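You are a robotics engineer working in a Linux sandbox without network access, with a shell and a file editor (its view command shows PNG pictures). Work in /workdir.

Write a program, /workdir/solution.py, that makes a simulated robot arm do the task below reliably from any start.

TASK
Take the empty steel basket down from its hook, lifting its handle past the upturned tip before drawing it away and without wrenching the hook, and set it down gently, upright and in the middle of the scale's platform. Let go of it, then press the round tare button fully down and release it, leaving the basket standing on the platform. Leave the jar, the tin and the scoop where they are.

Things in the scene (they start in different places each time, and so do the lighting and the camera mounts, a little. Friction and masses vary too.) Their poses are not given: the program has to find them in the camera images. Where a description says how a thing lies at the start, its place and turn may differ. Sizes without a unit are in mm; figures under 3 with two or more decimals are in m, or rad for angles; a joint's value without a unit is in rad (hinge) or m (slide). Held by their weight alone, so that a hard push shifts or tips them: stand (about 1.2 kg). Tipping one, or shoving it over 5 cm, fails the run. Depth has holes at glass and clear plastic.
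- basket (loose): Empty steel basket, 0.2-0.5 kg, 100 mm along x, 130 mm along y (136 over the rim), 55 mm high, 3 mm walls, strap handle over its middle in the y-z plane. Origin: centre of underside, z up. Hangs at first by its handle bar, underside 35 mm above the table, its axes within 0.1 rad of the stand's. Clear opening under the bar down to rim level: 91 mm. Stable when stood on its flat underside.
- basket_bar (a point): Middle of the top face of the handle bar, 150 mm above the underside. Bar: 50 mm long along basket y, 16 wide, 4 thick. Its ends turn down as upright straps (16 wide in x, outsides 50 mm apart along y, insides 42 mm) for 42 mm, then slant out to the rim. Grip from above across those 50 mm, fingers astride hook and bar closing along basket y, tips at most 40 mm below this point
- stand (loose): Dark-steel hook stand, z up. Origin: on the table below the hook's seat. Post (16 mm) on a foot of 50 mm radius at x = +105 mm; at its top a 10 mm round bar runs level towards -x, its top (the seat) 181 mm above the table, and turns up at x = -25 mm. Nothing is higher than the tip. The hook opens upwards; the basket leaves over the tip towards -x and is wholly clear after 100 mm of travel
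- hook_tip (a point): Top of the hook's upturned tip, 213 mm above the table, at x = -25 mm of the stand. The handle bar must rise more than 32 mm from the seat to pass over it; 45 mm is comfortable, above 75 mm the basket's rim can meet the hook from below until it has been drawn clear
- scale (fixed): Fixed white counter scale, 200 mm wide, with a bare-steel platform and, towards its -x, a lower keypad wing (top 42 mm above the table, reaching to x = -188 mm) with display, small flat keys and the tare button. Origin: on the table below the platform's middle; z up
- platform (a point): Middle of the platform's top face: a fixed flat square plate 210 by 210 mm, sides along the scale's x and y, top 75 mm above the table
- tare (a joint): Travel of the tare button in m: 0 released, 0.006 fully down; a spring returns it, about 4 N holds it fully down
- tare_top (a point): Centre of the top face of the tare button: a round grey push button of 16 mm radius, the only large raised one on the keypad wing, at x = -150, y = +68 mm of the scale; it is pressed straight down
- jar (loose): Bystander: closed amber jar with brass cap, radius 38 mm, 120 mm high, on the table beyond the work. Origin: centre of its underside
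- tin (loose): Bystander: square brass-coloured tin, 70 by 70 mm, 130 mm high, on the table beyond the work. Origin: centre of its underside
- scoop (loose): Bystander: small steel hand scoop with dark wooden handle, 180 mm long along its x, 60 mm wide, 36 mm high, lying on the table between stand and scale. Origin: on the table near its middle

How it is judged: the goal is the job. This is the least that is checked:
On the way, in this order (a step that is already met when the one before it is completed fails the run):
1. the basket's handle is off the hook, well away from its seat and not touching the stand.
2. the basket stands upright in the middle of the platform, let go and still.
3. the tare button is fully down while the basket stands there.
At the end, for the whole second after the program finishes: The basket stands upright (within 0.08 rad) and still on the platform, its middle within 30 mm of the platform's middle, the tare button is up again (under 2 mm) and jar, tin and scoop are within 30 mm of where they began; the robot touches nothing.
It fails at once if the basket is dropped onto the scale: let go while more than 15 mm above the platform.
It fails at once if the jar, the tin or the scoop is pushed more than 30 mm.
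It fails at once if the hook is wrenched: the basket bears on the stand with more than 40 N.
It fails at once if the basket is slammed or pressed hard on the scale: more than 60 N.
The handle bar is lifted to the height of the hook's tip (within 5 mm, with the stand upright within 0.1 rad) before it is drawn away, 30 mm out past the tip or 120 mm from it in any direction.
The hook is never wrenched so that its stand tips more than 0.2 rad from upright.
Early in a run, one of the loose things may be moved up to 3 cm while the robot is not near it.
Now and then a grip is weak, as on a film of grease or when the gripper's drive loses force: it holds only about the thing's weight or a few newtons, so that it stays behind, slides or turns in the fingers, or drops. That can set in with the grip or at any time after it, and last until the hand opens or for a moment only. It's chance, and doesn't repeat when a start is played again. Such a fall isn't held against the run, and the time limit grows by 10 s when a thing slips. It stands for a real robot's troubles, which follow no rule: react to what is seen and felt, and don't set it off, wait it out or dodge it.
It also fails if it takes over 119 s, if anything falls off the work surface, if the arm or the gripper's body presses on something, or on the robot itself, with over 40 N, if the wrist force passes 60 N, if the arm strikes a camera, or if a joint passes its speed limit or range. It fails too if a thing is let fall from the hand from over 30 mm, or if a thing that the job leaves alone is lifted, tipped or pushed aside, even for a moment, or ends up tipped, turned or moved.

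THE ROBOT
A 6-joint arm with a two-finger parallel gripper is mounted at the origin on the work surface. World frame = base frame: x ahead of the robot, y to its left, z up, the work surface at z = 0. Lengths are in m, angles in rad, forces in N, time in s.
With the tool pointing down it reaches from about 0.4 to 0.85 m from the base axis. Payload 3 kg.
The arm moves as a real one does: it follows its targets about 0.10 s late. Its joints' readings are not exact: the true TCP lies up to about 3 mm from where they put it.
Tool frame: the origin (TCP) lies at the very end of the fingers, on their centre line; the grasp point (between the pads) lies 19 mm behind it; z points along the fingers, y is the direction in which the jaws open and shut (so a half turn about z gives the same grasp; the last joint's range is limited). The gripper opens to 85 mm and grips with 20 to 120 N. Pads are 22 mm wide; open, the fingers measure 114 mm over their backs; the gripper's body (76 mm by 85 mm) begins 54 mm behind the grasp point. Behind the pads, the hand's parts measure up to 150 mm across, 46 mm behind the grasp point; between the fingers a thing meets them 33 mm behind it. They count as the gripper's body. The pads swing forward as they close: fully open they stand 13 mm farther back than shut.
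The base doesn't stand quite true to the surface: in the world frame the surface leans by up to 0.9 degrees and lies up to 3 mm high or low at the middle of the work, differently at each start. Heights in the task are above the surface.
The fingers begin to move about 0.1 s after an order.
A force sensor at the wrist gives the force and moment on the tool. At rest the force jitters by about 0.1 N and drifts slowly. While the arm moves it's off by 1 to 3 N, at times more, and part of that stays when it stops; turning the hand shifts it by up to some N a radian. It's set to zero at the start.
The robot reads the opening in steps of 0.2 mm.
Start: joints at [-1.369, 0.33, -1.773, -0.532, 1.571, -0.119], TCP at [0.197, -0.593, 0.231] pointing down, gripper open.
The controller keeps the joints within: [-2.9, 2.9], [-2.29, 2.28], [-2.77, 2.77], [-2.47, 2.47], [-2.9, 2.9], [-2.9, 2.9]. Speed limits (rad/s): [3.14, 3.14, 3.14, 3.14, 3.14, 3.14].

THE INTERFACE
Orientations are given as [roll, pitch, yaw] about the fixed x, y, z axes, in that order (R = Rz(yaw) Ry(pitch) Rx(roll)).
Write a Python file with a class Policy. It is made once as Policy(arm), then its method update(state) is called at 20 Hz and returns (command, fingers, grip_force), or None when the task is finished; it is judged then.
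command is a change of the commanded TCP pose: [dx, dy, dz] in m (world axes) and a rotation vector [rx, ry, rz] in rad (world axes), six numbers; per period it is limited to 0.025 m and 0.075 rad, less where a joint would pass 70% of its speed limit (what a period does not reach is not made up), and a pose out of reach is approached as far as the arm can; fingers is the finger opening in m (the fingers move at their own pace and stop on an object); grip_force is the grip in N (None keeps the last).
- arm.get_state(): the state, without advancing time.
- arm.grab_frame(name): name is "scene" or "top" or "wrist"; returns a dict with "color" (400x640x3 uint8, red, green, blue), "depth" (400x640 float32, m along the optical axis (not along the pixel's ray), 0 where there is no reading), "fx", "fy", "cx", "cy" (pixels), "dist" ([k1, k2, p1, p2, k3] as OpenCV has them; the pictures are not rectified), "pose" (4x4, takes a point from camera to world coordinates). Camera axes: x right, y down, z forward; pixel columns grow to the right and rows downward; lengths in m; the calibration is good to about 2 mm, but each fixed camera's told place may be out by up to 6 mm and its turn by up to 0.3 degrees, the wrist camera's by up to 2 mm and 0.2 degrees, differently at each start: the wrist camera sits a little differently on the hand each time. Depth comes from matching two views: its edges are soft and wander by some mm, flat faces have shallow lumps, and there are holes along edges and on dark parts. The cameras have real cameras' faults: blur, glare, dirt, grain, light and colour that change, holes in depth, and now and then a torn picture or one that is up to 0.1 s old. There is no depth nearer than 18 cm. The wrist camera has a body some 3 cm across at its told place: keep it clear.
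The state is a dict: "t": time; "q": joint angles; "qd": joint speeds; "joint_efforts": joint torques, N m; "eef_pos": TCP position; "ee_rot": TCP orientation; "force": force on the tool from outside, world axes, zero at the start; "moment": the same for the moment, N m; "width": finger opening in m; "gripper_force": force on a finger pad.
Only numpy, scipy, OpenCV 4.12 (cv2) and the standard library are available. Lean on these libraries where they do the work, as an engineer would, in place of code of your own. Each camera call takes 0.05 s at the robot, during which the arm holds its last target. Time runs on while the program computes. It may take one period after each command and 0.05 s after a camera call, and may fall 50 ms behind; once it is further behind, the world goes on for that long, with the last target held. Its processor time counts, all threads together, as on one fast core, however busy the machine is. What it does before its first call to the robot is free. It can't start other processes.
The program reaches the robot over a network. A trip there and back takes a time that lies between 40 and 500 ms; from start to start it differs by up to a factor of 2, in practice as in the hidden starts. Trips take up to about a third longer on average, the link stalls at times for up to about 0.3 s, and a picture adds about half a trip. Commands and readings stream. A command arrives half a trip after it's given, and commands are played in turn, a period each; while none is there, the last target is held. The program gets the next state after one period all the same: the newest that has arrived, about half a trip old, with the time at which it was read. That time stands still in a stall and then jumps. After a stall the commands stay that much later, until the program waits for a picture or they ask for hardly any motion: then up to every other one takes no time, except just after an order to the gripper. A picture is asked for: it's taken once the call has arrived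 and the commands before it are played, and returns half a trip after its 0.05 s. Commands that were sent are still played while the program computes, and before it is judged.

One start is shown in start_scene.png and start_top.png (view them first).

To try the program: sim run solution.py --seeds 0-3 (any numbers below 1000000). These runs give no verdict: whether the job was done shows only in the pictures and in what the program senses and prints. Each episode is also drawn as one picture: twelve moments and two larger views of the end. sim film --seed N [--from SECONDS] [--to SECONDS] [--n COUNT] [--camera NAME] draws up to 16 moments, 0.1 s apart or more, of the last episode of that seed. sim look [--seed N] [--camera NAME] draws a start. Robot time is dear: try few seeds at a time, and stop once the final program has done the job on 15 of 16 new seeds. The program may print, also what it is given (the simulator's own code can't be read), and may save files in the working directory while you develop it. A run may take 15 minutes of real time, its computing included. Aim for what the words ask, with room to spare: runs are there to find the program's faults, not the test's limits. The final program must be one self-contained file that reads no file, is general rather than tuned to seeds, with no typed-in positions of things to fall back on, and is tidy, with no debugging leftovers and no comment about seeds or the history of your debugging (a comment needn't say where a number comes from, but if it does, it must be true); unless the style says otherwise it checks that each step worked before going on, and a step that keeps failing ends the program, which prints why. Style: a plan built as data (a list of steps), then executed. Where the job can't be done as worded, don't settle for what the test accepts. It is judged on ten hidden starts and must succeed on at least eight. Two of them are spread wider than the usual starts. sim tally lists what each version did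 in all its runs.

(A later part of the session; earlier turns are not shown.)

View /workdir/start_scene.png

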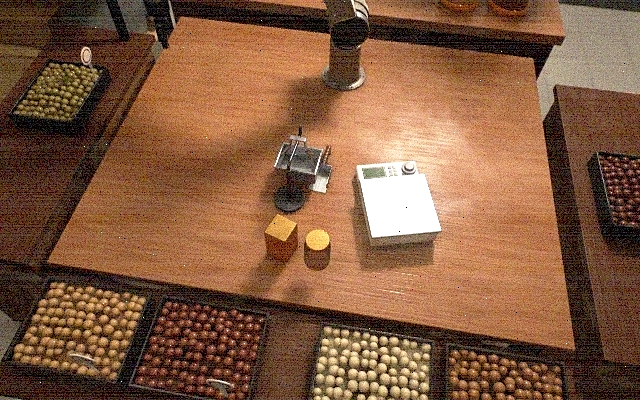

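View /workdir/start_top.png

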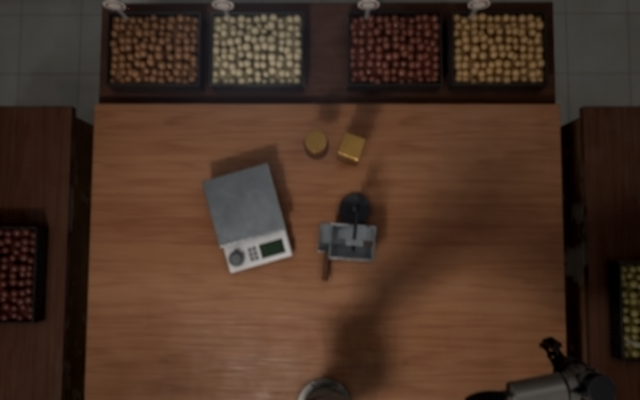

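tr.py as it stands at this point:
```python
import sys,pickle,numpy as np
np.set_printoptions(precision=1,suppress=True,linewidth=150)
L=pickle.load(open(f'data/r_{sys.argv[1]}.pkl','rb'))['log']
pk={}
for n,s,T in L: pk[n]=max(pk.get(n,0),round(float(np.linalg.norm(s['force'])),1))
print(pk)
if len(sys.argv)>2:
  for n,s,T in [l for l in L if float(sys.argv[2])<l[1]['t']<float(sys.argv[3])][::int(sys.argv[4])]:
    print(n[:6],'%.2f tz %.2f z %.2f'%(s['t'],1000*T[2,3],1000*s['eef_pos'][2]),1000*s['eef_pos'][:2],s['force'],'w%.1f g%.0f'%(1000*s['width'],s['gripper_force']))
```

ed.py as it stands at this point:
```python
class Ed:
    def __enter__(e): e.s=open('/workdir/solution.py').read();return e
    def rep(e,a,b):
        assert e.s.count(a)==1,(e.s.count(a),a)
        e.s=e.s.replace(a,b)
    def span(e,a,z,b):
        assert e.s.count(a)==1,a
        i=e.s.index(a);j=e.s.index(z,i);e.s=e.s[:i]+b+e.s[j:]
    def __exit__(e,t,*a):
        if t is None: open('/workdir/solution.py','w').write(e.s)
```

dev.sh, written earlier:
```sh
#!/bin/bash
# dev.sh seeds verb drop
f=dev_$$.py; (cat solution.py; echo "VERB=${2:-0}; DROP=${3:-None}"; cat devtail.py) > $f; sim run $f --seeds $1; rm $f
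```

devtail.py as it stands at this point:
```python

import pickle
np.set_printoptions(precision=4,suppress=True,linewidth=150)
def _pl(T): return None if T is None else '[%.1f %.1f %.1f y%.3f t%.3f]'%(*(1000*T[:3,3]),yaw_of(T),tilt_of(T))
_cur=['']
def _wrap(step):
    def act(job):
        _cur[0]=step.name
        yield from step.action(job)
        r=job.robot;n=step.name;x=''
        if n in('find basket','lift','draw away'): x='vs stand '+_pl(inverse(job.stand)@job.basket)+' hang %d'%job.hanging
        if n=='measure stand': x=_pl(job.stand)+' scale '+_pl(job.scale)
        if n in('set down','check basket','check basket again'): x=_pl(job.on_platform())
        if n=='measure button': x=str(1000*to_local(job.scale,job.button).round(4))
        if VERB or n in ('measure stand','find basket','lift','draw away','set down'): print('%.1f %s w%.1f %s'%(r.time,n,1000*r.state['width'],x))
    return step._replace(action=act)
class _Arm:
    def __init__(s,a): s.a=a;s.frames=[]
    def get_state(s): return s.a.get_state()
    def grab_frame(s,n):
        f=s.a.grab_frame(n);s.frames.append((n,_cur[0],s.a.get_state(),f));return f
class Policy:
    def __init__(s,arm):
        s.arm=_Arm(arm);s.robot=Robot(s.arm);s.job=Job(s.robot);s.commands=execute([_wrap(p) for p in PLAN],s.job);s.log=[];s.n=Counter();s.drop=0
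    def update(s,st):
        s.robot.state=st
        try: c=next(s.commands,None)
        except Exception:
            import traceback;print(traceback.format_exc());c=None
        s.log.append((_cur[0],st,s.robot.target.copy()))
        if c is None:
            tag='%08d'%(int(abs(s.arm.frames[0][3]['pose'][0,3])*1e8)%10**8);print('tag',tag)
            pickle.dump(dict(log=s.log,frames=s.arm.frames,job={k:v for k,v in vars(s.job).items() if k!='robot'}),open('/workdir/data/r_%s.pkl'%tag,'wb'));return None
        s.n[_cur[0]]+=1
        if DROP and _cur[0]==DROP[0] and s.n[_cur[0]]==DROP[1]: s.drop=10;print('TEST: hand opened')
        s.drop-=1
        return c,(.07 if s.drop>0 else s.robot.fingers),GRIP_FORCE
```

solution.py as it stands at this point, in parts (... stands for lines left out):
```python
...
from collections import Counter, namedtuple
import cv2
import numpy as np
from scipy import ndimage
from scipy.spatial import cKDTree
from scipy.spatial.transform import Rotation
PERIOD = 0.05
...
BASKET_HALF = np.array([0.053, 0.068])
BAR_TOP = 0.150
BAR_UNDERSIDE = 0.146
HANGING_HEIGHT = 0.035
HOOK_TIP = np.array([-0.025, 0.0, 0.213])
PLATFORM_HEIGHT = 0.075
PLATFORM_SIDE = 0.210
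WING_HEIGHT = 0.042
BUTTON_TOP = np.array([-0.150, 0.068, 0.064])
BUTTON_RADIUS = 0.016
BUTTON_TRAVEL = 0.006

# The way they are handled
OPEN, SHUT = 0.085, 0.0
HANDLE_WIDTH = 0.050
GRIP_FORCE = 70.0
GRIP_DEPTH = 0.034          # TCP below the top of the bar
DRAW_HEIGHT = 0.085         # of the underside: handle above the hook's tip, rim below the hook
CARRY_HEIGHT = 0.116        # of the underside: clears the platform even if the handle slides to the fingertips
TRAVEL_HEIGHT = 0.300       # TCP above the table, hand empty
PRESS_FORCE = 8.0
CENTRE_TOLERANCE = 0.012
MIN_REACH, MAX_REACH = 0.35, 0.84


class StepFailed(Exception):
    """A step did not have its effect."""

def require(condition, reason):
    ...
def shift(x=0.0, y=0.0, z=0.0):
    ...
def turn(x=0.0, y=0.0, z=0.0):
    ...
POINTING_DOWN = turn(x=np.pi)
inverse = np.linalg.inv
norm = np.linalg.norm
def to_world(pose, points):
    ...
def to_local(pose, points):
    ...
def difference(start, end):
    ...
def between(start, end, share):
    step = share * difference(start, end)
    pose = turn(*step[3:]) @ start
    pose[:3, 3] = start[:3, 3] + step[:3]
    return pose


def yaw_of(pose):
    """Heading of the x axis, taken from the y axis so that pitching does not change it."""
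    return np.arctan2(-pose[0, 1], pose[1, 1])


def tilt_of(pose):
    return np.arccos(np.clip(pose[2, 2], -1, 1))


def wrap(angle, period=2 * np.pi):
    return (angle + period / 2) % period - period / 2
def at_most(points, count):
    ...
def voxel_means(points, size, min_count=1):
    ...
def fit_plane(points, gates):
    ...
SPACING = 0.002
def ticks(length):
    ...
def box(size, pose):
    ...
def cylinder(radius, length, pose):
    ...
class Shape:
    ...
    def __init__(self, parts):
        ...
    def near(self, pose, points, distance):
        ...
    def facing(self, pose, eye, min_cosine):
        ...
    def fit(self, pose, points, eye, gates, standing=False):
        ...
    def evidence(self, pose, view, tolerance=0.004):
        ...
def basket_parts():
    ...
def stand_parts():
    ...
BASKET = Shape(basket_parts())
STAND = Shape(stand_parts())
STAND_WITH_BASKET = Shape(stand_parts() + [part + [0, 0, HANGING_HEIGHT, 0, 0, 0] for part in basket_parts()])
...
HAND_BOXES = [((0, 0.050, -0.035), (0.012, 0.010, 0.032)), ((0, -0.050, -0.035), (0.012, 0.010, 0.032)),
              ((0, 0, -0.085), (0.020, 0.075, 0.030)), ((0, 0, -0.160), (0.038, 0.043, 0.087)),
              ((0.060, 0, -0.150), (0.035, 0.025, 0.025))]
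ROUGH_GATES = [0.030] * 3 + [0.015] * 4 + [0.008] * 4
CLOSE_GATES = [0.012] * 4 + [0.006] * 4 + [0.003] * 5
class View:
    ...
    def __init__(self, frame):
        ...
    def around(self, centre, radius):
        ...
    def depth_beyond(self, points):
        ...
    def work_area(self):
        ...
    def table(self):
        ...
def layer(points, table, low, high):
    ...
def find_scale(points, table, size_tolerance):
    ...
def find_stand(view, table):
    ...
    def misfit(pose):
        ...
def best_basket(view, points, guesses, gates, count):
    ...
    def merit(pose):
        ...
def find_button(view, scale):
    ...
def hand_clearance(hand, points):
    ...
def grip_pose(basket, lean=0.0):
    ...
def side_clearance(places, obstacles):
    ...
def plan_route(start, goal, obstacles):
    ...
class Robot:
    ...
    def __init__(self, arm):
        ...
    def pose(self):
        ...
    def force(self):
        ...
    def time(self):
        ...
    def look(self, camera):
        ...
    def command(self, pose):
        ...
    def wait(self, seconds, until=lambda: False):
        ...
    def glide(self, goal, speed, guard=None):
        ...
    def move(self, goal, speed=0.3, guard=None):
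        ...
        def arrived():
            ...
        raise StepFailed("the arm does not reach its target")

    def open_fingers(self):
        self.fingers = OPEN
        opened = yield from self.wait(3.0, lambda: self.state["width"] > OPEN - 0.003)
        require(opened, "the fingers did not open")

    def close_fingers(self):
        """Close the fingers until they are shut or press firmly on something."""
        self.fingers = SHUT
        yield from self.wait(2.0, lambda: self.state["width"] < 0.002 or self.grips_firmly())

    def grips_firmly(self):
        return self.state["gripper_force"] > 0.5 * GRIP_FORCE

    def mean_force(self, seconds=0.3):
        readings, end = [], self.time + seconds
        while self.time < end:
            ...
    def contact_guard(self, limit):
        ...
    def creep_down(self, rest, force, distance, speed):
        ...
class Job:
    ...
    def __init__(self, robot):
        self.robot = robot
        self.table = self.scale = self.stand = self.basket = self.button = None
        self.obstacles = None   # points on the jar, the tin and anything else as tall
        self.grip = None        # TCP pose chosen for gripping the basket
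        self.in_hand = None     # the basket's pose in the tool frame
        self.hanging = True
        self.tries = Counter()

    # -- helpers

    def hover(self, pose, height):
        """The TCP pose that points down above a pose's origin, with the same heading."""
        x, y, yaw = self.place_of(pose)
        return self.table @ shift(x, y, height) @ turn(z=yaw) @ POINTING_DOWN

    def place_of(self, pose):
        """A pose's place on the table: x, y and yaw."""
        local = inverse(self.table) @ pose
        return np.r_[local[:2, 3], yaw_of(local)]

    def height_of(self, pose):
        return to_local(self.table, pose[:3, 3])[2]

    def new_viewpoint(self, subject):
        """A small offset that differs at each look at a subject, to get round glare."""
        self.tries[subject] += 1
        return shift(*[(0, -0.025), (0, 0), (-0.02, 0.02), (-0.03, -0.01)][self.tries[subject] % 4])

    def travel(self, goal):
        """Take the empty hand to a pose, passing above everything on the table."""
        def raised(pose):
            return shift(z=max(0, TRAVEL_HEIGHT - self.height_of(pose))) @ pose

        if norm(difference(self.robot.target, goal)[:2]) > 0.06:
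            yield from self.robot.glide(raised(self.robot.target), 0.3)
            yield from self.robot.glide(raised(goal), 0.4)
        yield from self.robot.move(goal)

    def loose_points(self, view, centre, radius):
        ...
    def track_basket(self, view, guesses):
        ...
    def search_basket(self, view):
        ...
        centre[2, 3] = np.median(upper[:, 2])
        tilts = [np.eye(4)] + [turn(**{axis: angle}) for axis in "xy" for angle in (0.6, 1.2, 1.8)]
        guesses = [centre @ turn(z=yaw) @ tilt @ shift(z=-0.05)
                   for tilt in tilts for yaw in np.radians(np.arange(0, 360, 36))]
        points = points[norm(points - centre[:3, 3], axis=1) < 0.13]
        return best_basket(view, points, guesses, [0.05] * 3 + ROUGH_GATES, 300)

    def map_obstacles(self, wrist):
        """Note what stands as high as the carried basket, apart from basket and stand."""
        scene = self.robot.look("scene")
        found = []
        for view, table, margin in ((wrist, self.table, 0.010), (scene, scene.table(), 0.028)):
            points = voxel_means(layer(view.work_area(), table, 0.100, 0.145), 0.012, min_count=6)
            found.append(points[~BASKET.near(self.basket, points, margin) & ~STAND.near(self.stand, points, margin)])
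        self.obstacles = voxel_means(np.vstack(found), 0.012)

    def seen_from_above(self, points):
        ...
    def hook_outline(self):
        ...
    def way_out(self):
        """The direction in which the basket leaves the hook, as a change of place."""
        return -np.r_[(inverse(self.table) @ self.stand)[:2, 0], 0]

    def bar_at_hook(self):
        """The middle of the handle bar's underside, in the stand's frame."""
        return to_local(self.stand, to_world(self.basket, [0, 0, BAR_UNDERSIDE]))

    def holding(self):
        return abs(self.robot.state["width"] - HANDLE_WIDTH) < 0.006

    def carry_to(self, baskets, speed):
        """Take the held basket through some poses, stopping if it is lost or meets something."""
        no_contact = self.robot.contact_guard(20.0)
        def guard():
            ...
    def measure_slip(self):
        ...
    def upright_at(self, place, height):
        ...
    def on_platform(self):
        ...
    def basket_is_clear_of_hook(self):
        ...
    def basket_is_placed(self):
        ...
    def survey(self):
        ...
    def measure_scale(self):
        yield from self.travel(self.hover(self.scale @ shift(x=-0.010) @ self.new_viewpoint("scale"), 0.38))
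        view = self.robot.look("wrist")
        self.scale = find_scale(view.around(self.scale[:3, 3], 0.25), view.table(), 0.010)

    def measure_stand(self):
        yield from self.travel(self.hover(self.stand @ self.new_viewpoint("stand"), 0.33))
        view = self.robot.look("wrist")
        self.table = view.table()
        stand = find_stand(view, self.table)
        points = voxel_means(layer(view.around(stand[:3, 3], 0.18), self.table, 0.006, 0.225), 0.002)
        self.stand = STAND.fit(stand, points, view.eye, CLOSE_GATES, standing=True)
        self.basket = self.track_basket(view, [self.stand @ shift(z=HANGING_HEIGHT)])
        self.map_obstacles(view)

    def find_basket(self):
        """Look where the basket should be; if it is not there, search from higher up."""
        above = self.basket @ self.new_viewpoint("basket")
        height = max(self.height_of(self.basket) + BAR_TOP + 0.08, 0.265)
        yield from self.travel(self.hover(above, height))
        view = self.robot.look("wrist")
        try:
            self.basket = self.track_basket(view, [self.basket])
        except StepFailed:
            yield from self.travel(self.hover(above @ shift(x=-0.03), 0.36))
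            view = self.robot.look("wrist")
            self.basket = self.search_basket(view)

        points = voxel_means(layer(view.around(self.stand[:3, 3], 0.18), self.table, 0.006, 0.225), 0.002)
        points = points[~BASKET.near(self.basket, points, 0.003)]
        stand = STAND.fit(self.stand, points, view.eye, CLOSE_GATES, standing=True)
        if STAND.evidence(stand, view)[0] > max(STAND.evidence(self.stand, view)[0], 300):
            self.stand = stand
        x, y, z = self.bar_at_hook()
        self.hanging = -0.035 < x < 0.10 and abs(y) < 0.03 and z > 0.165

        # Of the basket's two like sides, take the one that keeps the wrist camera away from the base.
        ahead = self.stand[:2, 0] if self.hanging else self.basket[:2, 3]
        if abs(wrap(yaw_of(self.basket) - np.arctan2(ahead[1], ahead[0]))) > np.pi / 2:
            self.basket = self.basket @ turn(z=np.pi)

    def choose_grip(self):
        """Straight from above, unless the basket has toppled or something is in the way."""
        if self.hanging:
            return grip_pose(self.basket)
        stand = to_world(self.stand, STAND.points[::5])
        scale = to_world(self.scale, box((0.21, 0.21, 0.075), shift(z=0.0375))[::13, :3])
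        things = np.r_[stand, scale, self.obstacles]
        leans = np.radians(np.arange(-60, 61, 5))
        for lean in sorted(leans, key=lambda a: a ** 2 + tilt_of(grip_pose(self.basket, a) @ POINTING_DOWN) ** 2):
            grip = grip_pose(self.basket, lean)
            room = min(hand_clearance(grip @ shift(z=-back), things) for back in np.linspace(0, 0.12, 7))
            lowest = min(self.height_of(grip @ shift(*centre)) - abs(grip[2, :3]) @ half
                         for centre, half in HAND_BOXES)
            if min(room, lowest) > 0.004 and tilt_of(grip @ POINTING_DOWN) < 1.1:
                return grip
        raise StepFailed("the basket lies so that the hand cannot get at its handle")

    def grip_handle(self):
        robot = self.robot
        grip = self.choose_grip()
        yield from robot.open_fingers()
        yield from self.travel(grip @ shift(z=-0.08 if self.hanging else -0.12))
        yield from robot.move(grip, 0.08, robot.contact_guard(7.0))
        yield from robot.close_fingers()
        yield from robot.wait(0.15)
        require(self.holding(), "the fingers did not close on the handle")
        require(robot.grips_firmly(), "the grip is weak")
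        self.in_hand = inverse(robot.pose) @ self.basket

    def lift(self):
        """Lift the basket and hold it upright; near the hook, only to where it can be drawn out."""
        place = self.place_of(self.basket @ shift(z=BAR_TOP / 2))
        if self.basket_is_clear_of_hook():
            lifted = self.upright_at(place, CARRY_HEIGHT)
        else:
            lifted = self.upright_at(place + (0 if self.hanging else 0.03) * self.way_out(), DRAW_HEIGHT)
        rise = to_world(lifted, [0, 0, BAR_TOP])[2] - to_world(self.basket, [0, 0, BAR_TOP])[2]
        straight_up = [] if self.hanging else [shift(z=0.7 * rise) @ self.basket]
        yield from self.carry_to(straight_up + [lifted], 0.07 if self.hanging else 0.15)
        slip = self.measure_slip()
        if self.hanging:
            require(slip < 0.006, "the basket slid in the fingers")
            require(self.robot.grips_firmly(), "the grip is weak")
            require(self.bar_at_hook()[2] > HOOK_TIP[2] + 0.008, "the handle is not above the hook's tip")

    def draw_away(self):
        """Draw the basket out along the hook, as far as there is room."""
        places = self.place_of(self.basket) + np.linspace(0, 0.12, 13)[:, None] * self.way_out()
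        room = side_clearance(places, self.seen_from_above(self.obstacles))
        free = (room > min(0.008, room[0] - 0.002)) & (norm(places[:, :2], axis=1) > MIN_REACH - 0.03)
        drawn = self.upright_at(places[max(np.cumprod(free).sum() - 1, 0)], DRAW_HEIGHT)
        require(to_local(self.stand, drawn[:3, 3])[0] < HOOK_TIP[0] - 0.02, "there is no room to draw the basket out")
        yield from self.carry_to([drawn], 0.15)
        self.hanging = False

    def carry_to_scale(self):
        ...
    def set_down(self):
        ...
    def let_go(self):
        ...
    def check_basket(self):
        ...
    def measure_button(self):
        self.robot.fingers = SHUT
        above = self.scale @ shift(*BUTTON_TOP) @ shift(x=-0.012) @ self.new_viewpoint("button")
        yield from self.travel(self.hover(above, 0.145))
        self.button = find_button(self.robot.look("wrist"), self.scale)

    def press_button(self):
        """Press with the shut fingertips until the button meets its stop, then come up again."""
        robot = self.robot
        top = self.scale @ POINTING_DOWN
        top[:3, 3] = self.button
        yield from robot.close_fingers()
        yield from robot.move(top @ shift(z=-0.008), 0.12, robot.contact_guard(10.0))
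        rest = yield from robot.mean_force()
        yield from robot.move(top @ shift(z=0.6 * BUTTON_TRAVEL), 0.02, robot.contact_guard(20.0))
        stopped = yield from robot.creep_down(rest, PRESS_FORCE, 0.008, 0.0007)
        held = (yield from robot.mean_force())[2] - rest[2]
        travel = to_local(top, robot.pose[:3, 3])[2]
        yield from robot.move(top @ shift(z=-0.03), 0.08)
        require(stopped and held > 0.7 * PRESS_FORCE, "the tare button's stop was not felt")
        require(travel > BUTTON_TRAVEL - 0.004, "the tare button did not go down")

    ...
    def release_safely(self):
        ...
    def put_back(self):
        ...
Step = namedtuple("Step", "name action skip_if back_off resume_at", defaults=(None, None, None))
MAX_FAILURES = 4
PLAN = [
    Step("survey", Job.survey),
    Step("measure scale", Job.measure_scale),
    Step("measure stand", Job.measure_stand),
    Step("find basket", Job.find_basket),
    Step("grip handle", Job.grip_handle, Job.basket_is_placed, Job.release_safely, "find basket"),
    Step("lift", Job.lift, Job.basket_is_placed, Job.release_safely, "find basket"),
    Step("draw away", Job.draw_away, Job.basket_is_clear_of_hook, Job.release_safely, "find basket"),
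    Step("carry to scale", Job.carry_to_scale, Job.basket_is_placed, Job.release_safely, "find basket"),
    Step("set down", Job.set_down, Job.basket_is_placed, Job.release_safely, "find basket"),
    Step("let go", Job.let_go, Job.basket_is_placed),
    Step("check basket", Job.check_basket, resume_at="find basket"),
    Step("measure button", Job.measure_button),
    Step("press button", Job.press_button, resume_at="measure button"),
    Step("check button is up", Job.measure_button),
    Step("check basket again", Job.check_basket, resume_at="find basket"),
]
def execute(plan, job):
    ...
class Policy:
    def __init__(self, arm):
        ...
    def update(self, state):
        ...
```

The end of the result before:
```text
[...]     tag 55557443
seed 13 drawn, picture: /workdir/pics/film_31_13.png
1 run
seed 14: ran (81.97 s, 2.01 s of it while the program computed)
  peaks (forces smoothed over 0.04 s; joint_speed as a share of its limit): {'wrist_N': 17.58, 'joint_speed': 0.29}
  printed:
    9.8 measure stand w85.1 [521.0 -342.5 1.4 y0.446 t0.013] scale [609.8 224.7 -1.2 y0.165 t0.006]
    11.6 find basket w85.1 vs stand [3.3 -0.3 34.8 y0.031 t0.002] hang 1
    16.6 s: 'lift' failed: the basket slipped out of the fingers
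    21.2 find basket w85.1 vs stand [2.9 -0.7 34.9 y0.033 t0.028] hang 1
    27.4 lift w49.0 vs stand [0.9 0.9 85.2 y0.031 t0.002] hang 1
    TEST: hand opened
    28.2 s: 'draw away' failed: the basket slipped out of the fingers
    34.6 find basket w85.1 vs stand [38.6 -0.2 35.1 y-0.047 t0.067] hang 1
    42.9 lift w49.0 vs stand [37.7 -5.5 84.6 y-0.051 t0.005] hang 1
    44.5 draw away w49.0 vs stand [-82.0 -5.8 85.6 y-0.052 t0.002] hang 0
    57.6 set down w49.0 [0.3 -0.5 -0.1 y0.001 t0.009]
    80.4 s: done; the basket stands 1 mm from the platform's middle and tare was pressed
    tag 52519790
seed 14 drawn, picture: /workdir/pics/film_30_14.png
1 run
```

```bash
cd /workdir; sim film --seed 13 --from 22 --to 46 --n 16 --camera scene; sim film --seed 14 --from 27 --to 45 --n 16 --camera wrist; for t in 50278067 50762058 55557443 52519790; do python3 tr.py $t; done
```

```text
picture: /workdir/pics/part_0_13.png
picture: /workdir/pics/part_1_14.png
{'measure scale': 2.3, 'measure stand': 2.0, 'find basket': 1.9, 'grip handle': 7.5, 'lift': 8.0, 'draw away': 3.9, 'carry to scale': 4.7, 'set down': 3.4, 'let go': 11.3, 'check basket': 1.2, 'measure button': 1.7, 'press button': 16.8, 'check button is up': 1.3, 'check basket again': 1.7}
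{'measure scale': 3.9, 'measure stand': 4.8, 'find basket': 2.2, 'grip handle': 13.4, 'lift': 6.8, 'draw away': 2.8, 'carry to scale': 3.4, 'set down': 3.0, 'let go': 2.2, 'check basket': 1.4, 'measure button': 3.0, 'press button': 16.1, 'check button is up': 1.9, 'check basket again': 2.3}
{'measure scale': 2.3, 'measure stand': 1.9, 'find basket': 2.1, 'grip handle': 5.7, 'lift': 6.1, 'draw away': 4.6, 'carry to scale': 5.4, 'set down': 5.0, 'let go': 7.2, 'check basket': 1.7, 'measure button': 2.0, 'press button': 20.6, 'check button is up': 2.1, 'check basket again': 1.4}
{'measure scale': 2.3, 'measure stand': 2.0, 'find basket': 2.2, 'grip handle': 6.0, 'lift': 9.9, 'draw away': 4.5, 'carry to scale': 5.0, 'set down': 4.5, 'let go': 3.7, 'check basket': 1.2, 'measure button': 1.9, 'press button': 17.4, 'check button is up': 1.4, 'check basket again': 1.6}
```

View /workdir/pics/part_0_13.png

View /workdir/pics/part_1_14.png

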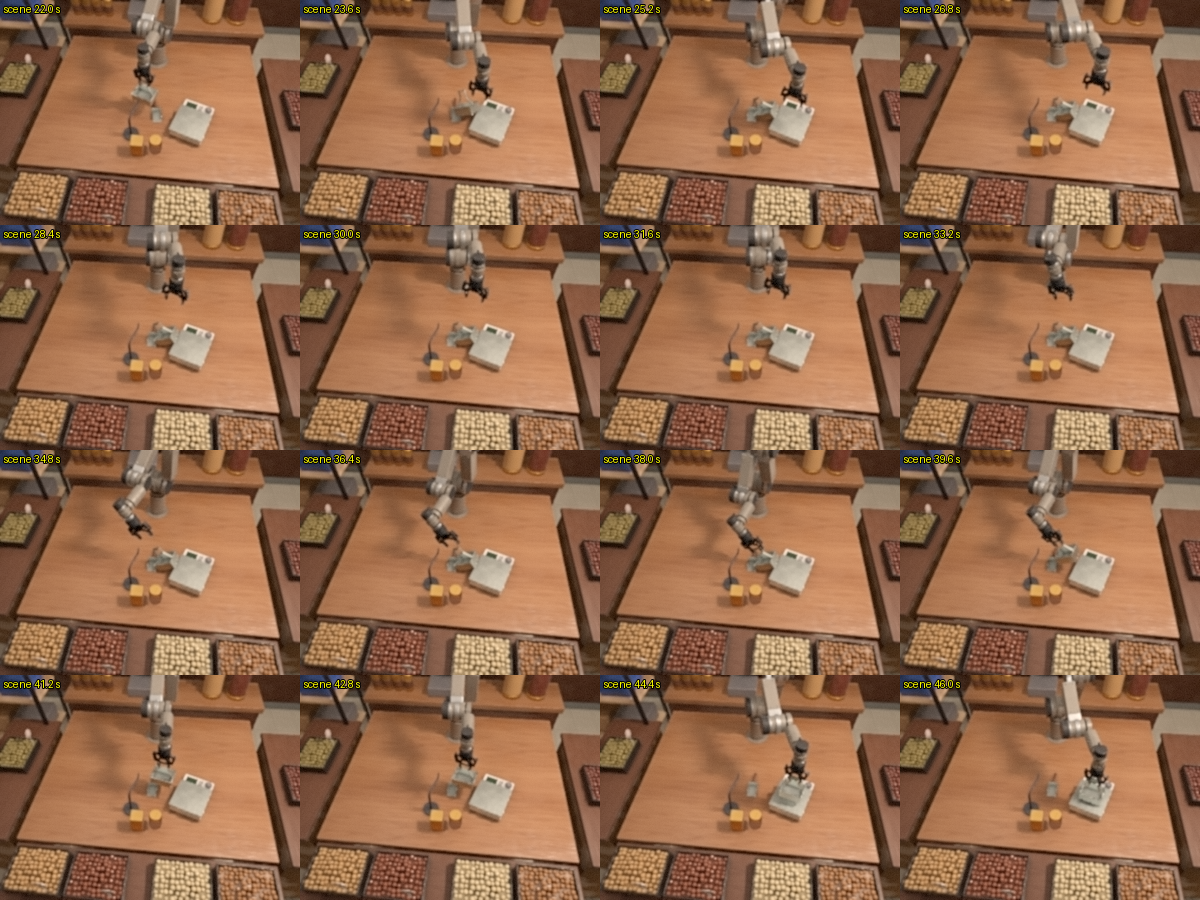

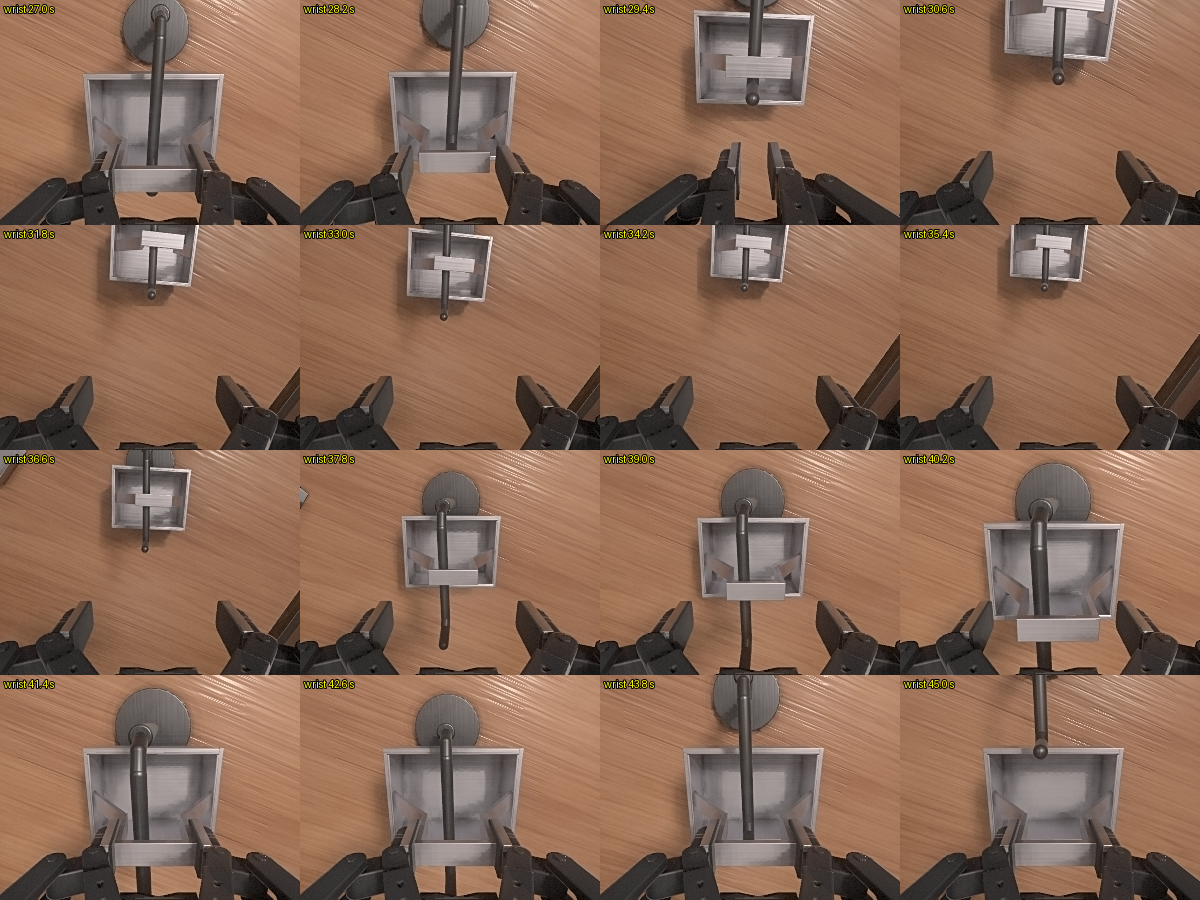

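```bash
cd /workdir; python3 - <<'E'
from ed import Ed
with Ed() as e:
    e.rep("HANDLE_WIDTH = 0.050\n","HANDLE_WIDTH = 0.050\nGRIP_OPENING = 0.028        # fingers that lose the handle stop here, still clear of the hook between them\n")
    e.rep("DRAW_HEIGHT = 0.085 ","DRAW_DISTANCE = 0.120       # from the hook's seat\nDRAW_HEIGHT = 0.088 ")
    e.span("    def close_fingers","    def grips_firmly",'''    def close_fingers(self, opening):
        """Close the fingers until they reach the opening or press firmly on something."""
        self.fingers = opening
        yield from self.wait(2.0, lambda: self.state["width"] < opening + 0.002 or self.grips_firmly())

''')
    e.rep("robot.close_fingers()\n        yield from robot.wait(0.15)","robot.close_fingers(GRIP_OPENING)\n        yield from robot.wait(0.15)")
    e.rep("robot.close_fingers()","robot.close_fingers(SHUT)")
    e.rep("        places = self.place_of(self.basket) + np.linspace(0, 0.12, 13)","        distance = DRAW_DISTANCE + self.bar_at_hook()[0]\n        places = self.place_of(self.basket) + np.linspace(0, distance, 13)")
    e.span("    def find_basket(self)","        points = voxel_means(layer(view.around(self.stand",'''    def find_basket(self):
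        """Look where the basket should be; if it is not there, search from higher up."""
        view = yield from self.look_at_basket()
        try:
            self.basket = self.track_basket(view, [self.basket])
        except StepFailed:
            yield from self.travel(self.hover(self.basket @ shift(x=0.02), OVERVIEW_HEIGHT, "search"))
            self.basket = self.search_basket(self.robot.look("wrist"))
            self.face_basket_outwards()
            view = yield from self.look_at_basket()
            self.basket = self.track_basket(view, [self.basket])

''')
    e.span("        x, y, z = self.bar_at_hook()","    def choose_grip","        self.face_basket_outwards()\n\n")
    e.rep('''    def map_obstacles(self''','''    def look_at_basket(self):
        middle = self.basket @ shift(z=BAR_TOP / 2)
        yield from self.travel(self.hover(middle, max(self.height_of(middle) + 0.155, 0.265), "basket"))
        return self.robot.look("wrist")

    def face_basket_outwards(self):
        """Note whether the basket hangs, and call its front the side towards the post or away from the base."""
        x, y, z = self.bar_at_hook()
        self.hanging = -0.035 < x < 0.10 and abs(y) < 0.03 and z > 0.165
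        ahead = self.stand[:2, 0] if self.hanging else self.basket[:2, 3]
        if abs(wrap(yaw_of(self.basket) - np.arctan2(ahead[1], ahead[0]))) > 0.65 * np.pi:
            self.basket = self.basket @ turn(z=np.pi)

    def map_obstacles(self''')
    e.span("    def hover(self","    def place_of",'''    def hover(self, pose, height, subject):
        """A TCP pose for looking down on a pose; it differs at each look at a subject, to get round glare."""
        offset = VIEWPOINTS[self.looks[subject] % len(VIEWPOINTS)]
        self.looks[subject] += 1
        return self.upright_at(self.place_of(pose), height) @ shift(*offset) @ POINTING_DOWN

''')
    e.span("    def new_viewpoint","    def travel","")
    e.s=e.s.replace("self.tries","self.looks")
    e.rep("PRESS_FORCE = 8.0\n","OVERVIEW_HEIGHT = 0.380\nVIEWPOINTS = [(0, 0), (-0.015, 0.02), (0, -0.02), (-0.025, -0.01)]\nPRESS_FORCE = 8.0\n")
    e.rep('shift(x=-0.010) @ self.new_viewpoint("scale"), 0.38)','shift(x=-0.020), OVERVIEW_HEIGHT, "scale")')
    e.rep('self.stand @ self.new_viewpoint("stand"), 0.33)','self.stand, 0.33, "stand")')
    e.rep(' @ self.new_viewpoint("button")','')
    e.rep('self.hover(above, 0.145)','self.hover(above, 0.145, "button")')
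    e.span('def yaw_of','def tilt_of','''def yaw_of(pose):
    """The heading a pose has once it is righted by the shortest way."""
    return np.arctan2(pose[1, 0] - pose[0, 1], pose[0, 0] + pose[1, 1])


''')
    e.rep('''        if self.hanging:
            return grip_pose(self.basket)
''','''        if self.hanging:  # it may be swinging, so go by its bar
            bar = self.basket @ shift(z=BAR_TOP)
            return grip_pose(self.upright_at(self.place_of(bar), self.height_of(bar) - BAR_TOP))
''')
    e.rep("        self.grip = None        # TCP pose chosen for gripping the basket\n","")
    # keep choose_grip among the helpers
    i=e.s.index("    def choose_grip");j=e.s.index("    def grip_handle");blk=e.s[i:j];e.s=e.s[:i]+e.s[j:]
    e.rep("    def holding(self):",blk+"    def holding(self):")
E
cat >> devtail.py <<'E'
_bb=best_basket;_ev=[]
def best_basket(view,*a):
    p=_bb(view,*a);_ev.append(BASKET.evidence(p,view));return p
_pr=plan_route
def plan_route(s,g,o):
    r=_pr(s,g,o)
    pts=[s]+(r or [g]);print('route',None if r is None else len(r),'room %.0f'%(1000*min(side_clearance(np.linspace(a,b,40),o).min() for a,b in zip(pts,pts[1:]))));return r
E
sed -i "s/print('tag',tag)/print('tag',tag,_ev)/" devtail.py
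./dev.sh 15 0 "('draw away',1)" > o1 & ./dev.sh 13 0 "('carry to scale',42)" >o2 & ./dev.sh 16 0 "('set down',1)" > o3 & ./dev.sh 6 0 > o4; wait; cat o1 o2 o3 o4; python3 tr.py 56148423 12.5 15 4
```

```text
seed 15: ran (76.64 s, 2.17 s of it while the program computed)
  peaks (forces smoothed over 0.04 s; joint_speed as a share of its limit): {'wrist_N': 19.99, 'joint_speed': 0.28}
  printed:
    9.0 measure stand w85.1 [621.1 194.4 1.3 y-0.193 t0.020] scale [598.0 -251.5 -4.0 y-0.092 t0.018]
    11.1 find basket w85.1 vs stand [8.3 -0.8 34.6 y-0.001 t0.004] hang 1
    17.8 lift w48.8 vs stand [8.1 0.7 88.2 y-0.001 t0.006] hang 1
    TEST: hand opened
    18.5 s: 'draw away' failed: the basket slipped out of the fingers
    29.4 find basket w85.1 vs stand [18.6 -1.6 34.4 y0.001 t0.079] hang 1
    36.0 lift w49.6 vs stand [21.9 6.4 87.6 y0.001 t0.016] hang 1
    38.2 draw away w49.6 vs stand [-117.5 5.8 88.8 y0.001 t0.001] hang 0
    route 2 room 38
    48.9 set down w49.6 [0.4 -0.2 0.6 y-0.002 t0.004]
    75.0 s: done; the basket stands 1 mm from the platform's middle and tare was pressed
    tag 50859490 [(2578, 60), (3083, 30), (2408, 17), (2707, 38), (3235, 33), (2819, 9), (3803, 5), (3827, 9), (3325, 48), (4113, 28)]
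seed 15 drawn, picture: /workdir/pics/film_37_15.png
1 run
seed 13: ran (76.3 s, 2.58 s of it while the program computed)
  peaks (forces smoothed over 0.04 s; joint_speed as a share of its limit): {'wrist_N': 17.02, 'joint_speed': 0.3}
  printed:
    10.2 measure stand w85.1 [590.5 -72.7 0.3 y-0.311 t0.010] scale [612.3 261.8 1.4 y-0.334 t0.013]
    12.2 find basket w85.1 vs stand [8.5 -0.4 34.9 y-0.059 t0.002] hang 1
    19.0 lift w49.0 vs stand [8.1 -0.1 88.5 y-0.061 t0.001] hang 1
    20.9 draw away w49.0 vs stand [-119.0 -1.5 88.9 y-0.061 t0.001] hang 0
    route 2 room 38
    TEST: hand opened
    23.9 s: 'carry to scale' failed: the basket slipped out of the fingers
    34.4 find basket w85.1 vs stand [-88.2 231.7 74.3 y0.032 t0.001] hang 0
    41.4 lift w49.0 vs stand [-87.7 231.9 116.6 y0.030 t0.005] hang 0
    route 1 room 140
    50.5 set down w49.0 [0.6 0.1 0.2 y-0.000 t0.004]
    74.6 s: done; the basket stands 1 mm from the platform's middle and tare was pressed
    tag 55557443 [(3291, 45), (3006, 33), (2369, 13), (3387, 63), (4156, 50), (3542, 19), (3548, 22), (3518, 18), (3381, 47), (4145, 37)]
seed 13 drawn, picture: /workdir/pics/film_35_13.png
1 run
seed 16: ran (49.88 s, 0.99 s of it while the program computed)
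  peaks (forces smoothed over 0.04 s; joint_speed as a share of its limit): {'wrist_N': 14.14, 'joint_speed': 0.29}
  printed:
    9.3 measure stand w85.1 [578.5 -227.3 5.3 y0.008 t0.002] scale [592.9 230.0 2.4 y0.263 t0.005]
    11.0 find basket w85.1 vs stand [5.6 -0.2 34.7 y-0.056 t0.001] hang 1
    16.6 lift w49.0 vs stand [5.4 -0.5 88.0 y-0.056 t0.007] hang 1
    18.3 draw away w49.0 vs stand [-118.9 -0.7 88.9 y-0.056 t0.001] hang 0
    route 2 room 38
    TEST: hand opened
    23.3 s: 'set down' failed: the basket slipped out of the fingers
    27.4 find basket w85.1 vs stand [21.1 448.8 72.7 y0.271 t0.002] hang 0
    48.3 s: done; the basket stands 9 mm from the platform's middle and tare was pressed
    tag 51910424 [(2613, 53), (3049, 47), (2382, 20), (3601, 26), (3344, 54), (4247, 53), (3395, 35)]
seed 16 drawn, picture: /workdir/pics/film_36_16.png
1 run
seed 6: ran (52.27 s, 1.09 s of it while the program computed)
  peaks (forces smoothed over 0.04 s; joint_speed as a share of its limit): {'wrist_N': 15.9, 'joint_speed': 0.27}
  printed:
    7.8 measure stand w85.1 [681.2 145.4 3.3 y-0.287 t0.016] scale [622.8 -214.9 3.1 y-0.102 t0.012]
    9.4 find basket w85.1 vs stand [-2.3 -0.2 34.7 y-0.075 t0.001] hang 1
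    15.3 lift w48.8 vs stand [-2.0 -0.1 87.9 y-0.075 t0.007] hang 1
    16.9 draw away w48.8 vs stand [-118.0 -1.0 89.0 y-0.074 t0.003] hang 0
    route 2 room 36
    27.4 set down w48.8 [0.5 -0.5 -0.2 y-0.001 t0.001]
    50.7 s: done; the basket stands 1 mm from the platform's middle and tare was pressed
    tag 56148423 [(2710, 45), (3093, 31), (2418, 23), (3589, 24), (3591, 12), (4298, 44), (4130, 62)]
seed 6 drawn, picture: /workdir/pics/film_34_6.png
1 run
{'measure scale': 2.2, 'measure stand': 2.8, 'find basket': 1.5, 'grip handle': 3.6, 'lift': 5.1, 'draw away': 4.7, 'carry to scale': 5.4, 'set down': 4.7, 'let go': 2.6, 'check basket': 1.5, 'measure button': 2.3, 'press button': 16.6, 'check button is up': 1.5, 'check basket again': 2.8}
grip h 12.55 tz 154.03 z 154.57 [681.4 142.9] [-0.8 -0.3  0.5] w85.1 g0
grip h 12.74 tz 154.03 z 154.60 [681.2 143.6] [-1.  -0.4  0.2] w85.1 g0
grip h 12.95 tz 154.03 z 154.58 [681.2 143.8] [-0.9 -0.3  0.2] w57.4 g0
grip h 13.15 tz 154.03 z 154.60 [681.2 143.8] [-0.7 -0.7  3.3] w48.8 g76
lift 13.35 tz 156.35 z 154.64 [681.2 143.9] [-0.9 -0.6  3.3] w48.8 g76
lift 13.53 tz 165.12 z 154.63 [681.2 143.9] [-0.7 -0.5  3.3] w48.8 g76
lift 13.75 tz 177.63 z 154.62 [681.2 143.8] [-0.3 -0.5  4.3] w48.8 g76
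lift 13.94 tz 190.90 z 158.62 [678.4 143.6] [-1.4  0.  -4.8] w48.8 g75
lift 14.13 tz 201.92 z 175.20 [680.5 143.8] [-1.2  0.  -3.4] w48.8 g75
lift 14.35 tz 207.69 z 191.42 [681.4 143.9] [-0.8 -0.  -3.5] w48.8 g75
lift 14.55 tz 207.96 z 202.73 [681.8 143.9] [-0.9 -0.1 -3.5] w48.8 g75
lift 14.59 tz 207.96 z 204.43 [681.8 144. ] [-0.8  0.2 -3.3] w48.8 g75
```

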